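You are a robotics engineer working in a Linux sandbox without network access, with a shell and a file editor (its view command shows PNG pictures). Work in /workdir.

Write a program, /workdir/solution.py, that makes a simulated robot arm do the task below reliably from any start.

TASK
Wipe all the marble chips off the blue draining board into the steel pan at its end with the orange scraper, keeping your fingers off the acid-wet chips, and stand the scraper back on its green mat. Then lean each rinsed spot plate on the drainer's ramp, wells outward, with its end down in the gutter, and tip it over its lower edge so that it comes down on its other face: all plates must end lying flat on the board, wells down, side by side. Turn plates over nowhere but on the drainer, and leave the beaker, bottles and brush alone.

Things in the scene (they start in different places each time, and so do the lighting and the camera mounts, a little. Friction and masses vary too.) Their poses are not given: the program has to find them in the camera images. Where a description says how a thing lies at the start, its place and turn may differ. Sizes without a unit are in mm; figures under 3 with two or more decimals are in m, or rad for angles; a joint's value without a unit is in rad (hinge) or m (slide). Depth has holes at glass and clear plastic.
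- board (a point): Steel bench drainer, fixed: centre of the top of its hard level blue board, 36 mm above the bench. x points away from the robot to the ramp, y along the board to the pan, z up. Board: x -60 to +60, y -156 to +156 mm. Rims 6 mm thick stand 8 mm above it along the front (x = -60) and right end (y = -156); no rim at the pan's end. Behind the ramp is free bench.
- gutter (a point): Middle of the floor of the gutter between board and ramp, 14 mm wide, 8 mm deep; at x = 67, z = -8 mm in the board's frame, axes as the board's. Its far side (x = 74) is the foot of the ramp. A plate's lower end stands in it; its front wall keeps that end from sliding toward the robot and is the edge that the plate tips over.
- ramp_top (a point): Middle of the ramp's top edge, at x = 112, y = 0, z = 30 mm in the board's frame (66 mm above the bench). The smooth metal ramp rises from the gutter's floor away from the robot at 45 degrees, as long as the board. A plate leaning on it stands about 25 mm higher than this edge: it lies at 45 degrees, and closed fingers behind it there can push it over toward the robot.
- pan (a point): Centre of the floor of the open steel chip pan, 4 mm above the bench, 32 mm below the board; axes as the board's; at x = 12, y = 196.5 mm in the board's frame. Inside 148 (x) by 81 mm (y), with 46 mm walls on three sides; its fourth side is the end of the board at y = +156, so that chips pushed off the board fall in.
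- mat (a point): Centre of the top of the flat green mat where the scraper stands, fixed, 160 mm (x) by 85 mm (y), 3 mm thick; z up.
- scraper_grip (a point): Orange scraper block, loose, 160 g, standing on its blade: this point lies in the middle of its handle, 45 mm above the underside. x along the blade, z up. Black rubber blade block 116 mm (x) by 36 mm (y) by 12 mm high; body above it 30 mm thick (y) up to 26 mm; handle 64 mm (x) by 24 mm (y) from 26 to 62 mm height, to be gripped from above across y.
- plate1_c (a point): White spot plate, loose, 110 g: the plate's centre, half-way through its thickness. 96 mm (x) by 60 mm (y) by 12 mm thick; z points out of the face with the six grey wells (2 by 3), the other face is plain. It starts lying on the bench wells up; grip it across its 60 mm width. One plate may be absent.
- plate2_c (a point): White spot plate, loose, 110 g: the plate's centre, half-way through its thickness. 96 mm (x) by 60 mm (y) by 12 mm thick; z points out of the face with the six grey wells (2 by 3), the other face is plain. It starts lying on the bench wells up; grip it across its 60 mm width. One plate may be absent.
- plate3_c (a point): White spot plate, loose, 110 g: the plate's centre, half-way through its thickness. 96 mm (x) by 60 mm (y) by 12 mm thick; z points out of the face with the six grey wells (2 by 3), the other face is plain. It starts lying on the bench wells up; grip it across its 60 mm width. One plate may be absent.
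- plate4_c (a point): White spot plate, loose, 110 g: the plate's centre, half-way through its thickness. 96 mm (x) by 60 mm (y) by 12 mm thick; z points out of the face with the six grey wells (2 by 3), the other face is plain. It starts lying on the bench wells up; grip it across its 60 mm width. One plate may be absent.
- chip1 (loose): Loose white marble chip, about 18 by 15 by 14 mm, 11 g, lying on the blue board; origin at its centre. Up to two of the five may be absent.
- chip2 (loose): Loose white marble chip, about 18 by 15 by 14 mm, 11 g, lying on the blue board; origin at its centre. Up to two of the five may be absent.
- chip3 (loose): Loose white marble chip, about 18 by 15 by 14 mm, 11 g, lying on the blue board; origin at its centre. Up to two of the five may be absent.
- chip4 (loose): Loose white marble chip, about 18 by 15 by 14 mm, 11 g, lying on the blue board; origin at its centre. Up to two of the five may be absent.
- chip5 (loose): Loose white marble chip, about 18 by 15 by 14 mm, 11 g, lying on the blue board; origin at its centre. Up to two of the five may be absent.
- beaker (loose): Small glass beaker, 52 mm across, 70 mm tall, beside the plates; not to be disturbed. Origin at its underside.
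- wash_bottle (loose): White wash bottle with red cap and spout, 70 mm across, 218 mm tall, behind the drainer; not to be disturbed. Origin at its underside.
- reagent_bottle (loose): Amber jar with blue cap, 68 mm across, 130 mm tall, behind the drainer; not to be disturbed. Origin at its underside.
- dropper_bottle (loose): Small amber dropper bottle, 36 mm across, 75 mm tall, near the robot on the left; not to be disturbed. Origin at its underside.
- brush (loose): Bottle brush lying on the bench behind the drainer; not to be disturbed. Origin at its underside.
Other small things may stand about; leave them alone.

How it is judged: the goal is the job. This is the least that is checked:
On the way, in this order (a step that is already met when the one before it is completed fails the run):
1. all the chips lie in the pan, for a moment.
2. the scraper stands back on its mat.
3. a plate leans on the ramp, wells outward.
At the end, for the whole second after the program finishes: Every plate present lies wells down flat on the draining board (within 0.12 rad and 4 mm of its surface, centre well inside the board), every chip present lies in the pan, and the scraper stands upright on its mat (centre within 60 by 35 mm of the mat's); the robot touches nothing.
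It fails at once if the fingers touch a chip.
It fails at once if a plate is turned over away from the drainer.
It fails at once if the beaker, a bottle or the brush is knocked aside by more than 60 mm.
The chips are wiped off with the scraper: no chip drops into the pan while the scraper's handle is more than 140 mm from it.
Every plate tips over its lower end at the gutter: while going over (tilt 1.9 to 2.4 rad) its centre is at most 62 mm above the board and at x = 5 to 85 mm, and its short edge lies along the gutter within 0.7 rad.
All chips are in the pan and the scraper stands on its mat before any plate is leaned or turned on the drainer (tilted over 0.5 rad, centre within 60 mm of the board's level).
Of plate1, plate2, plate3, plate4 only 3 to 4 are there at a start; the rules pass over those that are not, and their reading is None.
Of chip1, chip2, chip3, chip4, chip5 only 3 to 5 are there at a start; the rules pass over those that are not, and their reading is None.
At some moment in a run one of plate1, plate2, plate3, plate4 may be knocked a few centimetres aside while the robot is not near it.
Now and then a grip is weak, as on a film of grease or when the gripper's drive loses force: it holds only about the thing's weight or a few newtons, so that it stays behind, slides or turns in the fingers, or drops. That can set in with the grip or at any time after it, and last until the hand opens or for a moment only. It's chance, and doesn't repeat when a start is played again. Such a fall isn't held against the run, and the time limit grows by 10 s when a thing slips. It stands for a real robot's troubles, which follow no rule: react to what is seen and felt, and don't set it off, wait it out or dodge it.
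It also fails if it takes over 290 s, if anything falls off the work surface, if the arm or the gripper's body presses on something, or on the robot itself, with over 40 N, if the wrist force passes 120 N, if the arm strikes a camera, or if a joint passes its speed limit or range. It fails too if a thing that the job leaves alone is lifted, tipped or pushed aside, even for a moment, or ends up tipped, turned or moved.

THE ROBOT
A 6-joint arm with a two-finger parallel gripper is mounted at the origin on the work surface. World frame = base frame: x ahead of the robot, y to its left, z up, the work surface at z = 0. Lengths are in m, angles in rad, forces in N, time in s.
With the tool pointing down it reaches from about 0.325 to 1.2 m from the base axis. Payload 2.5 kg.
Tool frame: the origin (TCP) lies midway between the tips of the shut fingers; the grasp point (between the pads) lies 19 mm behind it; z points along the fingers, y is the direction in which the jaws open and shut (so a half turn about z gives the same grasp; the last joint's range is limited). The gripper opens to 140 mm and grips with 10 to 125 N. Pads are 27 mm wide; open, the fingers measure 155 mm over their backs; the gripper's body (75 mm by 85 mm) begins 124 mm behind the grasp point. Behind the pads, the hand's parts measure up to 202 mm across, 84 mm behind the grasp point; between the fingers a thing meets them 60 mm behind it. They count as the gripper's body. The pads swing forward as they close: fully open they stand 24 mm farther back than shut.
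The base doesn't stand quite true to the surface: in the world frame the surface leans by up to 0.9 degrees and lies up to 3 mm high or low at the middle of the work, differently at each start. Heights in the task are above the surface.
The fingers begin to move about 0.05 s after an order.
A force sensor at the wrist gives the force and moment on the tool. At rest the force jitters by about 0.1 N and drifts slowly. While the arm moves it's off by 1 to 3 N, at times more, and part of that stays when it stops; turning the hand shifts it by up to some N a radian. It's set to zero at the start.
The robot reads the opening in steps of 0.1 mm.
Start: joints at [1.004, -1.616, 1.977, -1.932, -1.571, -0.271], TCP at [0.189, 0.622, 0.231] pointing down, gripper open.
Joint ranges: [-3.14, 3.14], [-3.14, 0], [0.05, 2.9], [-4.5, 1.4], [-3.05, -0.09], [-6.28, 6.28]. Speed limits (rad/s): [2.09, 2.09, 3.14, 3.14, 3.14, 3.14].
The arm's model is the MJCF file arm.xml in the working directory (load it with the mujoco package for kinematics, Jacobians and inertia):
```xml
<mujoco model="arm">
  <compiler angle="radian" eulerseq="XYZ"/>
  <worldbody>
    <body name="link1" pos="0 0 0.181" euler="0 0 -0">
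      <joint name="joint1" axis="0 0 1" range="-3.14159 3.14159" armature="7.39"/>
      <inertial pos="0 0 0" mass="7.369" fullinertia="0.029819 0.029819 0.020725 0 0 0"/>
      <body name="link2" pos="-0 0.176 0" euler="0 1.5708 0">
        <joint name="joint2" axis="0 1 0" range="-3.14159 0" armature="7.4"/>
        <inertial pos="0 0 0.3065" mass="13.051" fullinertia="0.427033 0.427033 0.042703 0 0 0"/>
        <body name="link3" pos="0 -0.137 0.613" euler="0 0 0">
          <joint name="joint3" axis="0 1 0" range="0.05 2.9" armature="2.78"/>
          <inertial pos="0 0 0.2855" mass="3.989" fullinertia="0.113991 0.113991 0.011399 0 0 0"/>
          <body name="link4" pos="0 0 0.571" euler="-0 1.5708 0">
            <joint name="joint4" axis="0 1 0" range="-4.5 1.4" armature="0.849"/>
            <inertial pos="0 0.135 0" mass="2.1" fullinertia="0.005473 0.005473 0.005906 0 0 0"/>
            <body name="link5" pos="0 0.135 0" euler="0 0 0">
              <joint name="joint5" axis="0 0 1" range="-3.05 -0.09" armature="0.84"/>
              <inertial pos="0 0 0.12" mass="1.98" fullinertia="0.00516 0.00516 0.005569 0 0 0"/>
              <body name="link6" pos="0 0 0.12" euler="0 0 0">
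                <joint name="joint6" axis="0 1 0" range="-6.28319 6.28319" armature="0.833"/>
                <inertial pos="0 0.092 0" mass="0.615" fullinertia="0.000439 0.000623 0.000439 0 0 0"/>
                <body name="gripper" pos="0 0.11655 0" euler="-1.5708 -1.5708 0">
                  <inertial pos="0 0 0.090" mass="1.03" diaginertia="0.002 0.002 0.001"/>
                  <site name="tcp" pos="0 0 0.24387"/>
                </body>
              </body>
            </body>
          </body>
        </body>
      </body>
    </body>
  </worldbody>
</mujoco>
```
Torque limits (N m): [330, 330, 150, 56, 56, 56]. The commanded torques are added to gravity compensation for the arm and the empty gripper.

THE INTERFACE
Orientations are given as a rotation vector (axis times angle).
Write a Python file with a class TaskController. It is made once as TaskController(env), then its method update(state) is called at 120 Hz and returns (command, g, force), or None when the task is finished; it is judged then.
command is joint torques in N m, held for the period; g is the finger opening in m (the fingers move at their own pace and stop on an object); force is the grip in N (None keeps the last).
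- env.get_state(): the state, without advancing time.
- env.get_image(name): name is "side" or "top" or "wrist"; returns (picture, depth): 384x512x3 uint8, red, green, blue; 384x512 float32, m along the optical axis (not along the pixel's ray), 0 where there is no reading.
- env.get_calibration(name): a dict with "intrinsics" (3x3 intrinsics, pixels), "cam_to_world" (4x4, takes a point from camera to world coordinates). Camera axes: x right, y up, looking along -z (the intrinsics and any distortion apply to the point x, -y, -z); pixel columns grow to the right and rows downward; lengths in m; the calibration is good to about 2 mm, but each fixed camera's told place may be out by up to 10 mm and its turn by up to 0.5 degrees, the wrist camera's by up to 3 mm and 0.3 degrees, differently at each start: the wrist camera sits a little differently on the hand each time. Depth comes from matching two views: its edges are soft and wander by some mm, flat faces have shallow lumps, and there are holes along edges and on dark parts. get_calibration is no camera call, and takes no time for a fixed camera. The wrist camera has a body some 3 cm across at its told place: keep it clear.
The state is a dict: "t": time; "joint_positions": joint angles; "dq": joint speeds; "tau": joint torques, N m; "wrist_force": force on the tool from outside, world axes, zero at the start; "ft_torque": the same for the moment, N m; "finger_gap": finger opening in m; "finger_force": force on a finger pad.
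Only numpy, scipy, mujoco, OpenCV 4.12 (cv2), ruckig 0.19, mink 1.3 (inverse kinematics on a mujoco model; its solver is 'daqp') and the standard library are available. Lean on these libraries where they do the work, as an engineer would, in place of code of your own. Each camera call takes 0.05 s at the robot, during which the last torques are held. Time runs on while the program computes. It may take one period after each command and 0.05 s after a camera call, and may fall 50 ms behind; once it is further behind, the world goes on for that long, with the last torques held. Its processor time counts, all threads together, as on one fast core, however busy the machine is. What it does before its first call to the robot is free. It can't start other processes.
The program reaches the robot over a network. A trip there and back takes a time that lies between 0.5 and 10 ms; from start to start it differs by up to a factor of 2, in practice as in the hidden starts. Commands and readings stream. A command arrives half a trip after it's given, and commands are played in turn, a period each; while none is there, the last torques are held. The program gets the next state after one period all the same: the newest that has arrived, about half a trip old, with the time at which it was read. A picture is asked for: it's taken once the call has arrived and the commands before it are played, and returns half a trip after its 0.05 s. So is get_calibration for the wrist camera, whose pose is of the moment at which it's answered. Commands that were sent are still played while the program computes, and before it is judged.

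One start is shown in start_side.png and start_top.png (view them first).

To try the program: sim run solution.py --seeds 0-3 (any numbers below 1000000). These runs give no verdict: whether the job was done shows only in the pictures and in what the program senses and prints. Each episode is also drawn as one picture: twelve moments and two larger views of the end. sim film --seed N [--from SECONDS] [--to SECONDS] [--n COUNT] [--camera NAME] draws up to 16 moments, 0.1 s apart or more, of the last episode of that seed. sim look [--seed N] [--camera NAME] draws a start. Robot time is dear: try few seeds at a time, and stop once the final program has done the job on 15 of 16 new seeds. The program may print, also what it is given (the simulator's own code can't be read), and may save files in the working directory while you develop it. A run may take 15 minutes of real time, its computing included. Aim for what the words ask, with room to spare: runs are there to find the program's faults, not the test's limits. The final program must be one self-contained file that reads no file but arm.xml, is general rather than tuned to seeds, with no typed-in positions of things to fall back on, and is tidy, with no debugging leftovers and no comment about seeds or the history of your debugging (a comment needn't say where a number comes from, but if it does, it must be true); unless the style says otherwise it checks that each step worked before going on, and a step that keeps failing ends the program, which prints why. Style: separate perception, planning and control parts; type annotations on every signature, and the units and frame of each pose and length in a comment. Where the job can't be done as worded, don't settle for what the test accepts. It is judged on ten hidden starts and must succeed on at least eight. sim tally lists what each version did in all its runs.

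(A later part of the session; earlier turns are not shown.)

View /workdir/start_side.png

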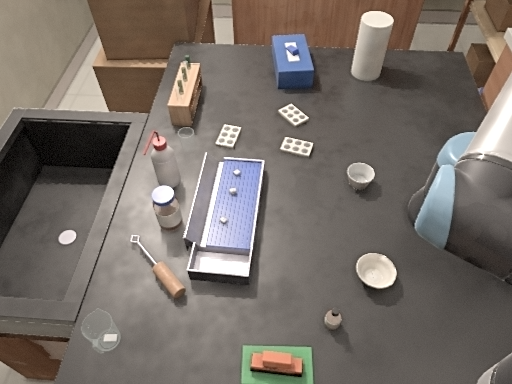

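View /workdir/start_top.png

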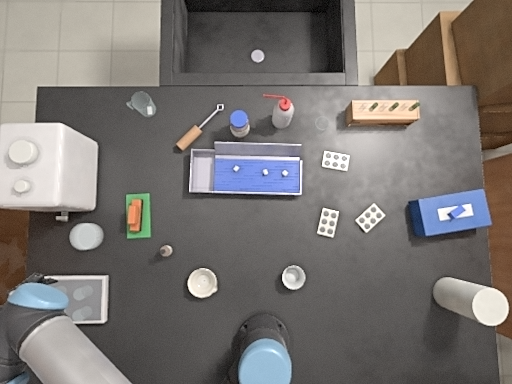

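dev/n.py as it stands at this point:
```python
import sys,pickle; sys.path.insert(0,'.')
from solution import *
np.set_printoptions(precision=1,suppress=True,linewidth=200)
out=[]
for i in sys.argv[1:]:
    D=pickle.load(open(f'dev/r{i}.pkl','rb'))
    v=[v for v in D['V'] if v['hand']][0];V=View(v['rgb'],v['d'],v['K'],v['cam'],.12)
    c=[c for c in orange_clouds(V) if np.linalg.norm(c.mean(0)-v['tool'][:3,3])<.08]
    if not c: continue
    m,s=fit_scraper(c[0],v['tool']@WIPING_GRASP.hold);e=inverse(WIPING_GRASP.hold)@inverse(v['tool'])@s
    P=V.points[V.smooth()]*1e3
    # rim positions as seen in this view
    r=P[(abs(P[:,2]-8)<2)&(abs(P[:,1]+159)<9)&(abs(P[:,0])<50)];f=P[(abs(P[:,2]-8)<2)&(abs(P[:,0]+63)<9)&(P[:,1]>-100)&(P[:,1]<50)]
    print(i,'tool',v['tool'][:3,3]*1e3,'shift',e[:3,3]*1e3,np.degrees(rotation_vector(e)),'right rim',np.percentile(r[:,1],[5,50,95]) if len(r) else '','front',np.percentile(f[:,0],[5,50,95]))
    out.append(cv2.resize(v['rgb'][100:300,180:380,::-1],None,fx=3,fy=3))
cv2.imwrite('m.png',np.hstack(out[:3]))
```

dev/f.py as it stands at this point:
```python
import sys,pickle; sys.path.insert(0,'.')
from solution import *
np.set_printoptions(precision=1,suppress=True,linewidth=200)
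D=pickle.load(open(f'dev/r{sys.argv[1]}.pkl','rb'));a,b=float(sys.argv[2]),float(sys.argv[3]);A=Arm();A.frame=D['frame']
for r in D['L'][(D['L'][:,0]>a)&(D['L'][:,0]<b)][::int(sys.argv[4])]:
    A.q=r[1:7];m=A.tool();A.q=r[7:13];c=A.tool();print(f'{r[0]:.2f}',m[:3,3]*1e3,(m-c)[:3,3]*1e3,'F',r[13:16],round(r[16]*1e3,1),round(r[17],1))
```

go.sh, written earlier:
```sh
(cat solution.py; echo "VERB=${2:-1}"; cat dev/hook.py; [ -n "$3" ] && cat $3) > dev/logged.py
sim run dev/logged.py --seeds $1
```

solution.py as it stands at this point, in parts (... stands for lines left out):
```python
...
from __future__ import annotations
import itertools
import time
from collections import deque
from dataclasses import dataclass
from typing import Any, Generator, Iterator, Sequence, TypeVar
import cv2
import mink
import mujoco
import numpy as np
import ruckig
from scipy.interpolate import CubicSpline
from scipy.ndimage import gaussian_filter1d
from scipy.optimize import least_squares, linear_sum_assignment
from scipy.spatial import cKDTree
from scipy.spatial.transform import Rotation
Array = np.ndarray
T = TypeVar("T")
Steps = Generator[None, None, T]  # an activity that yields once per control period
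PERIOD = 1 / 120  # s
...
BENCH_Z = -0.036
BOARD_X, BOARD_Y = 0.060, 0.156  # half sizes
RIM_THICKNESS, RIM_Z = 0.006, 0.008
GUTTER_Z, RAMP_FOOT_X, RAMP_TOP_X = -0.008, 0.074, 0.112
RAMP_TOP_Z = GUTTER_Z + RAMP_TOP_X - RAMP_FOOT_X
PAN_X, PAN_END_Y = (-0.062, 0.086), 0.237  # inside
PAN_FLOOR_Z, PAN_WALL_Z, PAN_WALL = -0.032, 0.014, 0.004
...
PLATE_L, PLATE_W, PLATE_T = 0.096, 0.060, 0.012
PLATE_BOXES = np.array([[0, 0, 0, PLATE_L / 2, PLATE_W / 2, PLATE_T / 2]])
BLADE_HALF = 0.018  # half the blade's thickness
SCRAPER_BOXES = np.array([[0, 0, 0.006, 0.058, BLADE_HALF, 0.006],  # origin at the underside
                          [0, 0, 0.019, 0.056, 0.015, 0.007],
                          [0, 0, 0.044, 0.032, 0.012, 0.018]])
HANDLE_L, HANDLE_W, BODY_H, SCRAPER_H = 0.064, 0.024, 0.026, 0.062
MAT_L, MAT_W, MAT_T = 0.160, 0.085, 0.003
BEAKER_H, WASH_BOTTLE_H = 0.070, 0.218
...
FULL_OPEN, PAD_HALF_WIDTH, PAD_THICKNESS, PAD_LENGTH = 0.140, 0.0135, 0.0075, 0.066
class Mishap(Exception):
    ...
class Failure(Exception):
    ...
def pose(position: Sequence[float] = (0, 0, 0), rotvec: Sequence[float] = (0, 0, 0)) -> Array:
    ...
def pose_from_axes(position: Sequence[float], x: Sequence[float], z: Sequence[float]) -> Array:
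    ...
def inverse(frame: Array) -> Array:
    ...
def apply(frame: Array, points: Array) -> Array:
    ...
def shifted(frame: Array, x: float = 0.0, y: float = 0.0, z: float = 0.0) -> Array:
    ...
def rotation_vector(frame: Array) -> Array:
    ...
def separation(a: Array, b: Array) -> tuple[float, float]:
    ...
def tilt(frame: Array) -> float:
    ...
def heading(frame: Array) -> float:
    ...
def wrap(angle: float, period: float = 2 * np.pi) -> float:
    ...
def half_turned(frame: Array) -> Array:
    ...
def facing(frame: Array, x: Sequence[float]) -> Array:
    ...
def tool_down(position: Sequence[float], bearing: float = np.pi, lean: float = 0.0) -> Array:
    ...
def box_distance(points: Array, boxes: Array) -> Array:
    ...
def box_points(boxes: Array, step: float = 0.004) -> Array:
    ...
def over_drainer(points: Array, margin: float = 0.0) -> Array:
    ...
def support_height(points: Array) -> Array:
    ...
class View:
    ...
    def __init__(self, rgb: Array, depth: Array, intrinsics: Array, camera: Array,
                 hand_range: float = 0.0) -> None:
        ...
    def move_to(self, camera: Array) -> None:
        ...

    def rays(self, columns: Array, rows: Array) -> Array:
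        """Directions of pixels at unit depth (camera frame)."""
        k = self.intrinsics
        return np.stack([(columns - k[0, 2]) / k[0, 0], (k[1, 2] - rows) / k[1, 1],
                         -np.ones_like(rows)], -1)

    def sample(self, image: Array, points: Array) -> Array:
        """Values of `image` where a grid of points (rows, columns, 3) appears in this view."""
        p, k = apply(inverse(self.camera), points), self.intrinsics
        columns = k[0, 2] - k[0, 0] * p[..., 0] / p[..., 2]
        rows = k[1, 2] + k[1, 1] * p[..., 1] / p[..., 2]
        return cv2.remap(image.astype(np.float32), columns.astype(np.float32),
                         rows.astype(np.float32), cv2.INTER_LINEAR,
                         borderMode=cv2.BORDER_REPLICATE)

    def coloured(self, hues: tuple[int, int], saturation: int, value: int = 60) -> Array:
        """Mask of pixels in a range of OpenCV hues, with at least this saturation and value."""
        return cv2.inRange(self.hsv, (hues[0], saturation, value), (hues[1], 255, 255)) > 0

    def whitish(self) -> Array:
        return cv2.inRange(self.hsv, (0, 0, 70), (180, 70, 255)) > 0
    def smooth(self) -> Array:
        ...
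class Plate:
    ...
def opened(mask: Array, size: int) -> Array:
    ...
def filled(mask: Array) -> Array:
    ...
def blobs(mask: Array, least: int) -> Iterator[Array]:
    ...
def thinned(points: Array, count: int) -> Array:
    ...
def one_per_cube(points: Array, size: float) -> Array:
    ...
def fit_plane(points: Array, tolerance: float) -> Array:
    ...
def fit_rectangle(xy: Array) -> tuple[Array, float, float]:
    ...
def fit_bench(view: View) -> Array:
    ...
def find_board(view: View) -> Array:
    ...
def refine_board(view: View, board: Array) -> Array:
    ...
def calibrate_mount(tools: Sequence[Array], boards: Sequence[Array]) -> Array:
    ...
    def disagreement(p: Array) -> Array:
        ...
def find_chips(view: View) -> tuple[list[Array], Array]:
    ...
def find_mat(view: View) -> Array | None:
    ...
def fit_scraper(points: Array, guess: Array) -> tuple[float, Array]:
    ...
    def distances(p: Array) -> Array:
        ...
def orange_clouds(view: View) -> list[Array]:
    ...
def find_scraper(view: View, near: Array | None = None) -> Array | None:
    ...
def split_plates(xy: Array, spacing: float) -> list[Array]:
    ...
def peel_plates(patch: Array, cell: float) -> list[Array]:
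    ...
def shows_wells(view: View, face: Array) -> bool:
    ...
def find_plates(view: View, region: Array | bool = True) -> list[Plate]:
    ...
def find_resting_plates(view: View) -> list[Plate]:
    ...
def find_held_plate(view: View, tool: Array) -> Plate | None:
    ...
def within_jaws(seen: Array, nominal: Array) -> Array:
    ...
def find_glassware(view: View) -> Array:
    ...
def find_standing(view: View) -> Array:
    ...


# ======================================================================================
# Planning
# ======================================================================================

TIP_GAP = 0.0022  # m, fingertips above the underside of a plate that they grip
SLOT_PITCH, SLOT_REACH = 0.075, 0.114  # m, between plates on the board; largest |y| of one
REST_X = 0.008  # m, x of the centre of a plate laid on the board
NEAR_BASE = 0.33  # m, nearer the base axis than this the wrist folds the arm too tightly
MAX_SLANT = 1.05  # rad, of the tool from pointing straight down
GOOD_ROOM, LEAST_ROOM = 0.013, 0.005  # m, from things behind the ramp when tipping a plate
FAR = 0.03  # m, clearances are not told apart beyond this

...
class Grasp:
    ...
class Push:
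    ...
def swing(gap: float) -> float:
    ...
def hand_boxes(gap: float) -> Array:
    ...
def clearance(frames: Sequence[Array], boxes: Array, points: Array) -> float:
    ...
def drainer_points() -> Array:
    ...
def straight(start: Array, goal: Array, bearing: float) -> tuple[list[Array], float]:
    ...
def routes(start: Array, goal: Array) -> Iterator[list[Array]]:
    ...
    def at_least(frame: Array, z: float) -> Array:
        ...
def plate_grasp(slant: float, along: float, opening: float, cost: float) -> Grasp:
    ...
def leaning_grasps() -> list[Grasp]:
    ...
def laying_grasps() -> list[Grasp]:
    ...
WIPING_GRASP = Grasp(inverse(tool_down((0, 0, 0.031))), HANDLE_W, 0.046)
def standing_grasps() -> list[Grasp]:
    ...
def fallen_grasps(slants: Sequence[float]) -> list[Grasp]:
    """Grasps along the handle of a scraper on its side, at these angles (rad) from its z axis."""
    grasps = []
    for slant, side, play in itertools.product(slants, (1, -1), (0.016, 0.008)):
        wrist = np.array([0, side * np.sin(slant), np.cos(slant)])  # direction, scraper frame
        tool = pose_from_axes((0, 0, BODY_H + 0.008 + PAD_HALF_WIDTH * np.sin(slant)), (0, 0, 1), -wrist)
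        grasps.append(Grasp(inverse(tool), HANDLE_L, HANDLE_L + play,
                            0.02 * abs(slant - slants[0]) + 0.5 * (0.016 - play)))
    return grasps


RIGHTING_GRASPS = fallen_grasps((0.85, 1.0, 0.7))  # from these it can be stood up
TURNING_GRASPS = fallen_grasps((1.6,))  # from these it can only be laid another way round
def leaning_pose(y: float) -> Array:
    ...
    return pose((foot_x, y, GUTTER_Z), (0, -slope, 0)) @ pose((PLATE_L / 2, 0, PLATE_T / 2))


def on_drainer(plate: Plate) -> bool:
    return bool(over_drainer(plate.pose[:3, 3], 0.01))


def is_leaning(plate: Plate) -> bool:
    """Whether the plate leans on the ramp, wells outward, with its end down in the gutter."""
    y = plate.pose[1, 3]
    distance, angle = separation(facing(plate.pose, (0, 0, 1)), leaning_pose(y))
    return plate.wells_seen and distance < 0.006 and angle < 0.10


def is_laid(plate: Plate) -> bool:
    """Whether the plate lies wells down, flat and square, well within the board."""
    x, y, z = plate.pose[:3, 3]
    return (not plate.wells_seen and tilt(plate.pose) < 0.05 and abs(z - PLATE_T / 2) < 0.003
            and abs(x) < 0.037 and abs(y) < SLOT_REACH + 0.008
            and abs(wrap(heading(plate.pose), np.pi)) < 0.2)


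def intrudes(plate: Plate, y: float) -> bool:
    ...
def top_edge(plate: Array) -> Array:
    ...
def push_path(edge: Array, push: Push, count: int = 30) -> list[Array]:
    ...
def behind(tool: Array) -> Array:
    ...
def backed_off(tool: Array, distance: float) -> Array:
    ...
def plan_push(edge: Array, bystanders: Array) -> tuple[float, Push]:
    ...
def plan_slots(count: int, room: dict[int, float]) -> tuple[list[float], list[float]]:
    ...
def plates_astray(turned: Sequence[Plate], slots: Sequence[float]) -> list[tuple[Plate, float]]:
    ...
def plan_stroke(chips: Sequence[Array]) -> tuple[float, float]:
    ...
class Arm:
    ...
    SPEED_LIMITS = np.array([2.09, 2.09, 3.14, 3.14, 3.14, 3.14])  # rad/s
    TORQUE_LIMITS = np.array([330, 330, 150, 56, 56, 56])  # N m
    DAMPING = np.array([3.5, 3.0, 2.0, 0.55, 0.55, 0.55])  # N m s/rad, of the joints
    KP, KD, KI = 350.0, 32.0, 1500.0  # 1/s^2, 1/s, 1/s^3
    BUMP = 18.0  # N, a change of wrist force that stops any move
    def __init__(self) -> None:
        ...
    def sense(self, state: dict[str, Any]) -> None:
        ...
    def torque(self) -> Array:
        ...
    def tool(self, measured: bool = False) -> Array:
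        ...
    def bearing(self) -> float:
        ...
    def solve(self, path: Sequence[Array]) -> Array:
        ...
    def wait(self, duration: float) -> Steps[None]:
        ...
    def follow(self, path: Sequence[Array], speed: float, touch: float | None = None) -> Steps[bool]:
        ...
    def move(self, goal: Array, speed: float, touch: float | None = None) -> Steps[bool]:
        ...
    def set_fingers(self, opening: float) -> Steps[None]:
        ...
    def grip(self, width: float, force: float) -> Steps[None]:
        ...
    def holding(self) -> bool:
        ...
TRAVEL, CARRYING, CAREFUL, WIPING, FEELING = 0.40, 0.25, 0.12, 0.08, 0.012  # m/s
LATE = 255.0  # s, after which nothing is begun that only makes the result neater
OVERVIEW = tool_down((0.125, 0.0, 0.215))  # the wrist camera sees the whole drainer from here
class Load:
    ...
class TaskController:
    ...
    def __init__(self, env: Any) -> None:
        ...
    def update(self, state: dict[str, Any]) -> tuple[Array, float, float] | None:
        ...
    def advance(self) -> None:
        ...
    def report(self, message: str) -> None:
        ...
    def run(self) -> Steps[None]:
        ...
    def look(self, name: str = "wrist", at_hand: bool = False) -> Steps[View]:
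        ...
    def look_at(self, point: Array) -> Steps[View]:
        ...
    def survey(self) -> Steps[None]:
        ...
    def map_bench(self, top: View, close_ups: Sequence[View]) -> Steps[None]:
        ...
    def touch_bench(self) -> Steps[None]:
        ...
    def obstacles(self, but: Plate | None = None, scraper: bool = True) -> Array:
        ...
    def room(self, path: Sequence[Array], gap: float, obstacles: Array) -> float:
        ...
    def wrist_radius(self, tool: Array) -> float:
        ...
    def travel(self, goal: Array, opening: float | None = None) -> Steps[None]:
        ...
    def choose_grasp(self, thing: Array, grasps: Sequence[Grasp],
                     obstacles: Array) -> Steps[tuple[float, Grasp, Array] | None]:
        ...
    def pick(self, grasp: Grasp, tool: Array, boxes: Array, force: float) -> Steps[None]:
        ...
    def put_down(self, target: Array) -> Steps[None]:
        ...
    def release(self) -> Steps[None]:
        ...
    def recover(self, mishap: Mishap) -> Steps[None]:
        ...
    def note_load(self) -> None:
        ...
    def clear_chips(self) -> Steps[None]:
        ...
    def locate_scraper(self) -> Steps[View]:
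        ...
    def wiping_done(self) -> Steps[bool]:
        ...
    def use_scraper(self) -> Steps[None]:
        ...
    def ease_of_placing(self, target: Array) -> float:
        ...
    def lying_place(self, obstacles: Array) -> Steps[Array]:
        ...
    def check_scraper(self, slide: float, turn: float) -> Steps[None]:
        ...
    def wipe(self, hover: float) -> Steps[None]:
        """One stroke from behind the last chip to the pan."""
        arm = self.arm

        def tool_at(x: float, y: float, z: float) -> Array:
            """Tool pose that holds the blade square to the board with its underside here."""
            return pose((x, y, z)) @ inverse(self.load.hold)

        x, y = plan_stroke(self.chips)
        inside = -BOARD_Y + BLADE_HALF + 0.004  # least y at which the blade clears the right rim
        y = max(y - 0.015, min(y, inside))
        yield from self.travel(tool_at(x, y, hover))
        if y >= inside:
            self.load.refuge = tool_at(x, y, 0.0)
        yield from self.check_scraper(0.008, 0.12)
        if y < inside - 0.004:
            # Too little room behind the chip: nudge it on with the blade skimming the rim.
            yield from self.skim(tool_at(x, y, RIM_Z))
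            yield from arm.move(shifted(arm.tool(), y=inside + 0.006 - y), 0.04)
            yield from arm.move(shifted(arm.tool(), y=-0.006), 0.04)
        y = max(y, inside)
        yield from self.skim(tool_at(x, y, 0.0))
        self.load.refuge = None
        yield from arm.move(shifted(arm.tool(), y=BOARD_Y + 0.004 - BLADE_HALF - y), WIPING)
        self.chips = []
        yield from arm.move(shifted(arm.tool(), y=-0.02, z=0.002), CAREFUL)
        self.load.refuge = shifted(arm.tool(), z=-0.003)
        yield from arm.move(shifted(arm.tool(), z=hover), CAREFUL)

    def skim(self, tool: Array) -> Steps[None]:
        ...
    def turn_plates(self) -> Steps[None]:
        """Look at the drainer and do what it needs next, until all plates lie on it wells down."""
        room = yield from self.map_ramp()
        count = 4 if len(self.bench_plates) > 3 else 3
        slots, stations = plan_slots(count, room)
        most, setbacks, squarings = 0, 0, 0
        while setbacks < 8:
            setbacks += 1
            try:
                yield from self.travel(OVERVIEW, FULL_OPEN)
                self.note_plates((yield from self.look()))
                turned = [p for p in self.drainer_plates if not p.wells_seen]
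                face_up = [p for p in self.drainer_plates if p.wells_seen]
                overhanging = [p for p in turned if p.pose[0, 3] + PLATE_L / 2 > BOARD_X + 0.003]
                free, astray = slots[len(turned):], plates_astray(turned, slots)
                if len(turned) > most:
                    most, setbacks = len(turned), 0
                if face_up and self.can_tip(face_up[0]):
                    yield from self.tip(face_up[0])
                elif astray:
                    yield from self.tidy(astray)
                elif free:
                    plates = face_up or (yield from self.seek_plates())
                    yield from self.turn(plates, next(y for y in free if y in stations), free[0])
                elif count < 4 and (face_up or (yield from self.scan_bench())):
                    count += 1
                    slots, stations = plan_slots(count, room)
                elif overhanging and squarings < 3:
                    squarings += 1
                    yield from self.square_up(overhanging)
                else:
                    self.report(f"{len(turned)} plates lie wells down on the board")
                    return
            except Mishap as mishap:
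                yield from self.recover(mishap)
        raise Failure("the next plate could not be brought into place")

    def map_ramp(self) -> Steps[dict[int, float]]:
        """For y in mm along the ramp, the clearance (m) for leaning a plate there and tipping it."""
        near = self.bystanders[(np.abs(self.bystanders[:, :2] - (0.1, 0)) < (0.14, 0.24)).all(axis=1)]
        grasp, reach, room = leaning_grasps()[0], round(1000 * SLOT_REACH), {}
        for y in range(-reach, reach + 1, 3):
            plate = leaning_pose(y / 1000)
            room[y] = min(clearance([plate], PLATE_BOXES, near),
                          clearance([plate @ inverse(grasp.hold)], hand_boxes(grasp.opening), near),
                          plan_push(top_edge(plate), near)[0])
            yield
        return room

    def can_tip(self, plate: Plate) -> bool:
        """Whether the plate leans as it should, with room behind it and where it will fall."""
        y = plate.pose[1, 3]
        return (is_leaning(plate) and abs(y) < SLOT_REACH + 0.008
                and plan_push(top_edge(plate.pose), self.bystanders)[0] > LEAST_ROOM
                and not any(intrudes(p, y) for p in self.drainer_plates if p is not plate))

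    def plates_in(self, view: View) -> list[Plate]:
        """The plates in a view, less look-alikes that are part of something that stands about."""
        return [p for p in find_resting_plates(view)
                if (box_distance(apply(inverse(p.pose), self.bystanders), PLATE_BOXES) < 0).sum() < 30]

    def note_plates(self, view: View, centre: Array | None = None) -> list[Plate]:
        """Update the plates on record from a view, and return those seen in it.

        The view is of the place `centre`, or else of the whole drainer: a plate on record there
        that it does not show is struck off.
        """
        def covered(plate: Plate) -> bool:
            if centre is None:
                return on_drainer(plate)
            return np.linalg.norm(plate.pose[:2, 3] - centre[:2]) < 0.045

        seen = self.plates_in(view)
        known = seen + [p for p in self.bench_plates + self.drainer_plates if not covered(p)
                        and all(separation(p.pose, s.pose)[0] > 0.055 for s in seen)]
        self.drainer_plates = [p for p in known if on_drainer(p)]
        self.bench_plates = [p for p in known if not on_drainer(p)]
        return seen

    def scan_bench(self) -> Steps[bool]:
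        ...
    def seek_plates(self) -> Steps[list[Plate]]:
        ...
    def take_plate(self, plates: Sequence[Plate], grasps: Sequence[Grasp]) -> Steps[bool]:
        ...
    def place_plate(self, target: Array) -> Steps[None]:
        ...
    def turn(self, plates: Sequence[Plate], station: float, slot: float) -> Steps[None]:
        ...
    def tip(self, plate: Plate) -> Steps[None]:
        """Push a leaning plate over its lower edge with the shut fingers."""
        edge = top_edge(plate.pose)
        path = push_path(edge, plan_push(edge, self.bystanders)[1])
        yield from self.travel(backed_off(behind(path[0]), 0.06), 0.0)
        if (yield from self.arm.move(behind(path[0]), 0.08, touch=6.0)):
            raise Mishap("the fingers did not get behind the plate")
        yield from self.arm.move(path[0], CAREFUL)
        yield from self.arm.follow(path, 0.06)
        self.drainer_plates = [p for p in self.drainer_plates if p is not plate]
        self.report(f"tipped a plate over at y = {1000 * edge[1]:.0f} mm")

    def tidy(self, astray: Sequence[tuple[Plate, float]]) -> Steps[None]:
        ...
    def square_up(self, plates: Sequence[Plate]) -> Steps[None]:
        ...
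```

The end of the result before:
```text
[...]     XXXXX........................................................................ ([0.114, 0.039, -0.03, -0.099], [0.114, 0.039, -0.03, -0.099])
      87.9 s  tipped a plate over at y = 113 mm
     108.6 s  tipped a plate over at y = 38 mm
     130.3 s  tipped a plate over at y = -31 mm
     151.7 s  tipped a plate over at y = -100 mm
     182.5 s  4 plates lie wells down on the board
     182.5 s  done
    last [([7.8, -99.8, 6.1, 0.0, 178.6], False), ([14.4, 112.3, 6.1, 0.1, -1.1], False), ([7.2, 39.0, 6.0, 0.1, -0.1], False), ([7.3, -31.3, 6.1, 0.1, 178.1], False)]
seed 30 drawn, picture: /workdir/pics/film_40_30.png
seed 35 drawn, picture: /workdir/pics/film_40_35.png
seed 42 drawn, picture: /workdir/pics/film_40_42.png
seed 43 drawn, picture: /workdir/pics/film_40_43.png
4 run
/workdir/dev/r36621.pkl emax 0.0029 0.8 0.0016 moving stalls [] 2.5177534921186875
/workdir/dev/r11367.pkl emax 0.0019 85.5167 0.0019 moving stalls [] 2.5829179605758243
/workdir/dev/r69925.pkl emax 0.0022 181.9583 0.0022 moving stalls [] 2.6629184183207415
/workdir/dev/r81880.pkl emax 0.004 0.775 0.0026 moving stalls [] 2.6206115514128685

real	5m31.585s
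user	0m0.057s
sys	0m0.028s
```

```bash
cd /workdir; python dev/n.py 81880; python dev/f.py 81880 24.3 26.5 8; python - <<'E'
import sys,pickle; sys.path.insert(0,'.')
from solution import *
np.set_printoptions(precision=1,suppress=True,linewidth=200)
D=pickle.load(open('dev/r69925.pkl','rb'));I=[]
for v in D['V']:
    if 103<v['t']<133 and not v['hand']:
        V=View(v['rgb'],v['d'],v['K'],v['cam'],.235);print(v['t'],[(p.pose[:3,3]*1e3,round(np.degrees(heading(p.pose)))) for p in find_resting_plates(V) if p.wells_seen]);I.append(v['rgb'][...,::-1])
D=pickle.load(open('dev/r81880.pkl','rb'));J=[v['rgb'][...,::-1] for v in D['V'] if 20<v['t']<40]
cv2.imwrite('m.png',np.vstack([np.hstack(I[:3]),np.hstack(J[:3])]))
E
```

View /workdir/m.png

```text
81880 tool [   1.9 -138.    66. ] shift [-0.2  0.5 -0. ] [ 1.2 -0.1 -1.4] right rim [-162.4 -162.3 -162.3] front [-65.1 -63.1 -61.2]
24.31 [   2.  -138.    64.3] [-0.   0.1 -0.1] F [-0.6 -0.  -1.5] 21.9 58.9
24.38 [   2.  -138.1   62.6] [ 0.  0. -0.] F [-0.6 -0.3 -1.6] 21.9 58.9
24.44 [   2.  -138.1   60.2] [-0. -0. -0.] F [-0.3 -0.3 -2. ] 21.9 58.9
24.51 [   2.  -138.1   57.2] [-0. -0. -0.] F [-0.8 -1.2 -1.7] 21.9 58.9
24.57 [   2.  -138.1   54. ] [-0. -0. -0.] F [-1.  -0.6 -1.8] 21.9 58.9
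24.64 [   2.  -138.1   50.9] [-0. -0. -0.] F [-1.4  0.2 -1.5] 21.9 58.9
24.71 [   2.  -138.1   48.1] [ 0. -0.  0.] F [-1.6 -0.1 -1.1] 21.9 58.9
24.77 [   2.  -138.1   45.8] [ 0. -0.  0.] F [-1.6 -0.5 -2. ] 21.9 58.9
24.84 [   2.  -138.1   44.3] [ 0. -0.  0.] F [-0.9 -0.3 -1.4] 21.9 58.9
24.91 [   2.  -138.1   43.4] [-0.  0.  0.] F [-1.6 -0.5 -1.6] 21.9 58.9
24.98 [   2.  -138.1   43.1] [-0.  0.  0.] F [-1.1 -0.4 -1.4] 21.9 58.9
25.04 [   2.  -138.1   43. ] [-0.  0. -0.] F [-0.9 -0.4 -1.6] 21.9 58.9
25.11 [   2.  -138.1   43. ] [ 0.  0. -0.] F [-1.4 -0.5 -1.7] 21.9 58.9
25.18 [   2.  -138.1   43. ] [ 0. -0. -0.] F [-1.1 -0.5 -1.5] 21.9 58.9
25.24 [   2.  -138.1   43. ] [ 0. -0. -0.] F [-1.4 -0.6 -1.3] 21.9 58.9
25.31 [   2.  -138.1   42.9] [ 0. -0.  0.] F [-1.4 -0.4 -1.5] 21.9 58.9
25.38 [   2.  -138.1   42.7] [ 0. -0. -0.] F [-0.9 -0.5 -1.9] 21.9 58.9
25.44 [   2.  -138.    42.4] [-0.  0. -0.] F [-1.3 -0.4 -2.1] 21.9 58.9
25.51 [   2.  -138.    41.8] [-0.  0. -0.] F [-1.2 -0.7 -1.6] 21.9 58.9
25.57 [   2.  -138.    41.1] [-0.  0. -0.] F [-1.2 -0.6 -1.9] 21.9 58.9
25.64 [   2.  -138.    40.4] [-0.  0. -0.] F [-1.2 -0.7 -1.5] 21.9 58.9
25.71 [   2.  -138.1   39.6] [-0. -0. -0.] F [-1.3 -0.4 -1.6] 21.9 58.9
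25.77 [   2.  -138.1   38.8] [ 0. -0.  0.] F [-0.9 -0.5 -1.6] 21.9 58.9
25.84 [   2.  -138.1   38. ] [ 0. -0.  0.] F [-1.2 -0.6 -1.2] 21.9 58.9
25.91 [   2.  -138.1   37.2] [0. 0. 0.] F [-1.1 -0.5 -1.6] 21.9 58.9
25.98 [   2.  -138.1   36.5] [ 0. -0.  0.] F [-1.  -0.3 -1.8] 21.9 58.9
26.04 [   2.  -138.1   35.9] [-0. -0.  0.] F [-1.  -0.3 -1.9] 21.9 58.9
26.11 [   2.  -138.1   35.4] [-0. -0. -0.] F [-1.4 -0.7 -1.6] 21.9 58.9
26.18 [   2.  -138.1   35.1] [-0.  0. -0.] F [-1.  -0.3 -1.8] 21.9 58.9
26.24 [   2.  -138.1   35. ] [ 0. -0.  0.] F [-1.1 -0.6 -1.5] 21.9 58.9
26.31 [   2. -138.   35.] [ 0.  0. -0.] F [-1.4 -0.5 -1.5] 21.9 58.9
26.38 [   2.  -138.1   35. ] [ 0. -0.  0.] F [-1.6 -0.3 -1.3] 21.9 58.9
26.44 [   2.  -138.1   35.1] [ 0. -0.  0.] F [-1.3 -0.4 -1.7] 21.9 58.9
103.6833 []
105.9833 [(array([ -92.5, -462.4,  -29.4]), 24)]
117.675 [(array([   7.9, -114.4,    6.3]), 179)]
131.6667 [(array([   7.3, -115.7,    6.3]), -180)]
```

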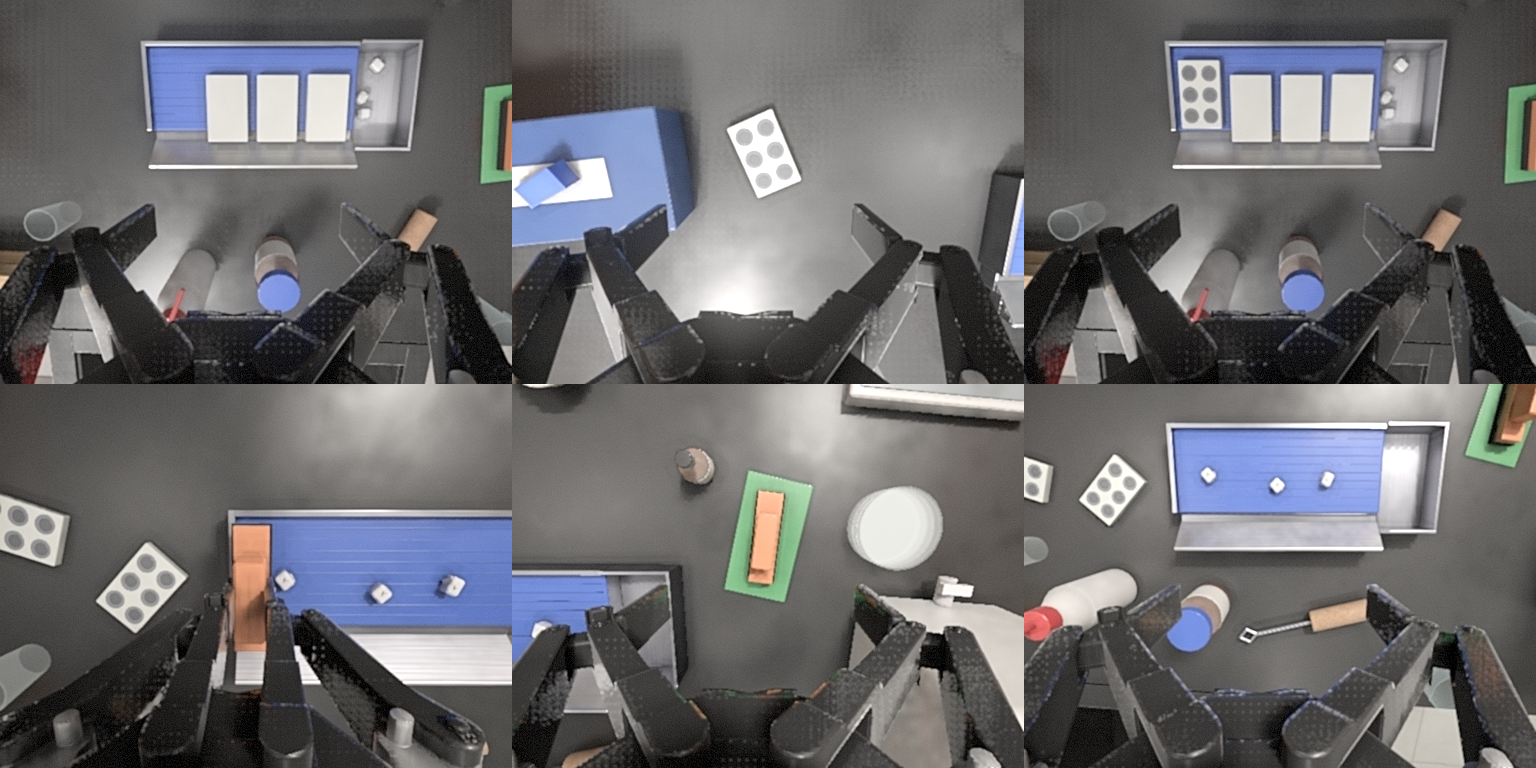

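```bash
cd /workdir; python - <<'E'
exec(open('dev/ed.py').read())
between("    def sample(","    def coloured",'''    def project(self, points: Array) -> tuple[Array, Array, Array]:
        """Column, row and depth (m) at which points appear in this view."""
        x, y, z = np.moveaxis(apply(inverse(self.camera), points), -1, 0)
        k = self.intrinsics
        return k[0, 2] - k[0, 0] * x / z, k[1, 2] + k[1, 1] * y / z, -z

    def sample(self, image: Array, points: Array) -> Array:
        """Values of `image` where a grid of points (rows, columns, 3) appears in this view."""
        columns, rows, _ = self.project(points)
        return cv2.remap(image.astype(np.float32), columns.astype(np.float32),
                         rows.astype(np.float32), cv2.INTER_LINEAR,
                         borderMode=cv2.BORDER_REPLICATE)

    def sees_past(self, point: Array) -> bool:
        """Whether the view shows that there is nothing at this point."""
        column, row, depth = self.project(point)
        if not (2 <= column < self.depth.shape[1] - 2 and 2 <= row < self.depth.shape[0] - 2):
            return False
        around = self.depth[int(row) - 2:int(row) + 3, int(column) - 2:int(column) + 3]
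        return bool(np.median(around) > depth + 0.006)

''')
between("        The view is of the place `centre`","        seen = self.plates_in(view)\n        known",'''        The view is of the place `centre`, or else of the whole drainer.  A plate on record that
        it does not show is struck off if it was there, or if its place is seen to be empty.
        """
        def gone(plate: Plate) -> bool:
            if view.sees_past(apply(plate.pose, np.array([0, 0, PLATE_T / 2]))):
                return True
            if centre is None:
                return on_drainer(plate)
            return np.linalg.norm(plate.pose[:2, 3] - centre[:2]) < 0.045

''')
rep("if not covered(p)","if not gone(p)")
rep('''        y = max(y - 0.015, min(y, inside))
''','''        skim_rim = y < inside - 0.004
        y = min(y, inside - 0.010) if skim_rim else max(y - 0.015, inside)
''')
rep("        if y >= inside:\n","        if not skim_rim:\n")
rep("        if y < inside - 0.004:\n","        if skim_rim:\n")
rep("SLOT_PITCH, SLOT_REACH = 0.075, 0.114  # m, between plates on the board; largest |y| of one","SLOT_PITCH = 0.075  # m, between plates on the board, which leaves room for a finger\nSLOT_RANGE = -0.111, 0.114  # m, y of the outermost plates")
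rep("abs(x) < 0.037 and abs(y) < SLOT_REACH + 0.008","abs(x) < 0.037 and in_slot_range(y)")
rep("abs(y) < SLOT_REACH + 0.008","in_slot_range(y)")
rep("def is_leaning",'''def in_slot_range(y: float) -> bool:
    return SLOT_RANGE[0] - 0.010 < y < SLOT_RANGE[1] + 0.008


def is_leaning''')
rep('''        grasp, reach, room = leaning_grasps()[0], round(1000 * SLOT_REACH), {}
        for y in range(-reach, reach + 1, 3):''','''        grasp, room = leaning_grasps()[0], {}
        for y in range(round(1000 * SLOT_RANGE[0]), round(1000 * SLOT_RANGE[1]) + 1, 3):''')
rep('''        tool = pose_from_axes((0, 0, BODY_H + 0.008 + PAD_HALF_WIDTH * np.sin(slant)), (0, 0, 1), -wrist)
''','''        height = BODY_H + 0.008 + PAD_HALF_WIDTH * np.sin(slant)  # the pads clear the body
        tool = pose_from_axes((0, 0, height), (0, 0, 1), -wrist)
''')
rep('''        self.report(f"tipped a plate over at y = {1000 * edge[1]:.0f} mm")''','''        self.report(f"pushed a plate over at y = {round(1000 * edge[1])} mm")''')
rep('''                    self.report(f"{len(turned)} plates lie wells down on the board")''','''                    places = sorted(np.round(1000 * p.pose[1::-1, 3]).astype(int).tolist() for p in turned)
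                    self.report(f"{len(turned)} plates lie wells down on the board at y, x = {places} mm")''') if False else None
save()
E
sed -n 1,30p solution.py; time bash dev/go.sh 42,43,44,45 0 | cut -c1-250
```

```text
"""Wipe the chips off the draining board, then turn the spot plates over on its ramp.

Parts: geometry, perception, planning, control, and the task that strings them together.

Lengths are in m, angles in rad, forces in N, times in s.  A pose is a 4x4 matrix.  Poses and
points are in the BOARD frame (origin at the centre of the board's top, x to the ramp, y to
the pan, z up) unless a comment names another: world (robot base), tool (origin at the TCP,
z along the fingers, y along the jaws, x toward the wrist camera), or an object's own frame.
"""
from __future__ import annotations

import itertools
import time
from collections import deque
from dataclasses import dataclass
from typing import Any, Generator, Iterator, Sequence, TypeVar

import cv2
import mink
import mujoco
import numpy as np
import ruckig
from scipy.interpolate import CubicSpline
from scipy.ndimage import gaussian_filter1d
from scipy.optimize import least_squares, linear_sum_assignment
from scipy.spatial import cKDTree
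from scipy.spatial.transform import Rotation

Array = np.ndarray
T = TypeVar("T")
seed 42: ran (151.74 s, 0.63 s of it while the program computed)
  peaks (forces smoothed over 0.04 s; joint_speed as a share of its limit): {'wrist_N': 14.44, 'joint_speed': 0.6}
  printed:
    id 69925
    touch dz 1.0 board [486.6, 4.3, 38.4, 0.5, 2.8]
      15.5 s  found 3 chips and 4 plates
      42.4 s  the chips are in the pan and the scraper is on its mat
    ............................................................................ ([0.114, 0.039, -0.036, -0.111], [0.114, 0.039, -0.036, -0.111])
      61.5 s  pushed a plate over at y = 113 mm
      83.2 s  pushed a plate over at y = 37 mm
     103.0 s  pushed a plate over at y = -37 mm
     122.6 s  pushed a plate over at y = -111 mm
     150.4 s  4 plates lie wells down on the board
     150.4 s  done
    last [([7.6, -114.0, 6.1, 0.1, 179.3], False), ([8.4, 113.3, 6.1, 0.1, -1.5], False), ([8.2, 37.8, 6.0, 0.1, 179.2], False), ([7.6, -38.1, 6.1, 0.1, 179.7], False)]
seed 43: ran (163.92 s, 0.74 s of it while the program computed)
  peaks (forces smoothed over 0.04 s; joint_speed as a share of its limit): {'wrist_N': 17.15, 'joint_speed': 0.6}
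  printed:
    id 81880
    touch dz 0.8 board [537.9, 122.7, 37.9, 0.4, 4.7]
      15.4 s  found 3 chips and 4 plates
      44.4 s  the chips are in the pan and the scraper is on its mat
    XXXX........................................................................ ([0.114, 0.039, -0.03, -0.099], [0.114, 0.039, -0.03, -0.099])
      67.4 s  pushed a plate over at y = 113 mm
      88.2 s  pushed a plate over at y = 38 mm
     110.0 s  pushed a plate over at y = -30 mm
     131.2 s  pushed a plate over at y = -99 mm
     162.6 s  4 plates lie wells down on the board
     162.6 s  done
    last [([8.3, 113.3, 6.1, 0.1, 180.0], False), ([6.8, -100.3, 6.1, 0.1, 179.8], False), ([7.5, -31.0, 6.1, 0.1, -0.0], False), ([6.7, 38.8, 6.0, 0.2, 179.5], False)]
seed 44: ran (123.64 s, 1.48 s of it while the program computed)
  peaks (forces smoothed over 0.04 s; joint_speed as a share of its limit): {'wrist_N': 14.41, 'joint_speed': 0.59}
  printed:
    id 13608
    touch dz -1.6 board [547.2, 63.2, 34.2, 0.8, 6.4]
      15.9 s  found 3 chips and 3 plates
      41.2 s  the chips are in the pan and the scraper is on its mat
    ............................................................................ ([0.075, 0.0, -0.075], [0.075, 0.0, -0.075])
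      60.3 s  pushed a plate over at y = 74 mm
      79.6 s  pushed a plate over at y = 0 mm
      99.5 s  pushed a plate over at y = -76 mm
     122.0 s  3 plates lie wells down on the board
     122.0 s  done
    last [([8.1, 74.6, 5.9, 0.1, 179.8], False), ([8.2, -2.1, 6.0, 0.1, 0.1], False), ([8.0, -76.8, 5.9, 0.1, -179.9], False)]
seed 45: ran (158.67 s, 1.08 s of it while the program computed)
  peaks (forces smoothed over 0.04 s; joint_speed as a share of its limit): {'wrist_N': 14.29, 'joint_speed': 0.6}
  printed:
    id 27047
    touch dz 0.6 board [586.1, 27.4, 37.8, 0.3, 4.2]
      15.9 s  found 3 chips and 3 plates
      41.4 s  the chips are in the pan and the scraper is on its mat
    XXXXXXXXXXXXXXXXXXXXX...............XXXXXXXXXXXXXXXXXXXXXX.................. ([-0.081, 0.069, -0.006], [0.069, -0.006])
      67.6 s  pushed a plate over at y = 68 mm
      77.5 s  laid a plate at y = -81 mm
      98.6 s  pushed a plate over at y = 69 mm
     106.3 s  the grip was lost; looking again
     116.0 s  the grip was lost; looking again
     140.7 s  pushed a plate over at y = -6 mm
     157.3 s  3 plates lie wells down on the board
     157.3 s  done
    last [([6.6, -81.1, 5.9, 0.1, -179.4], False), ([7.4, 66.8, 5.9, 0.1, 1.3], False), ([7.2, -8.3, 5.8, 0.1, 179.4], False)]
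seed 42 drawn, picture: /workdir/pics/film_44_42.png
seed 43 drawn, picture: /workdir/pics/film_44_43.png
seed 44 drawn, picture: /workdir/pics/film_44_44.png
seed 45 drawn, picture: /workdir/pics/film_44_45.png
4 run

real	5m34.735s
user	0m0.048s
sys	0m0.015s
```

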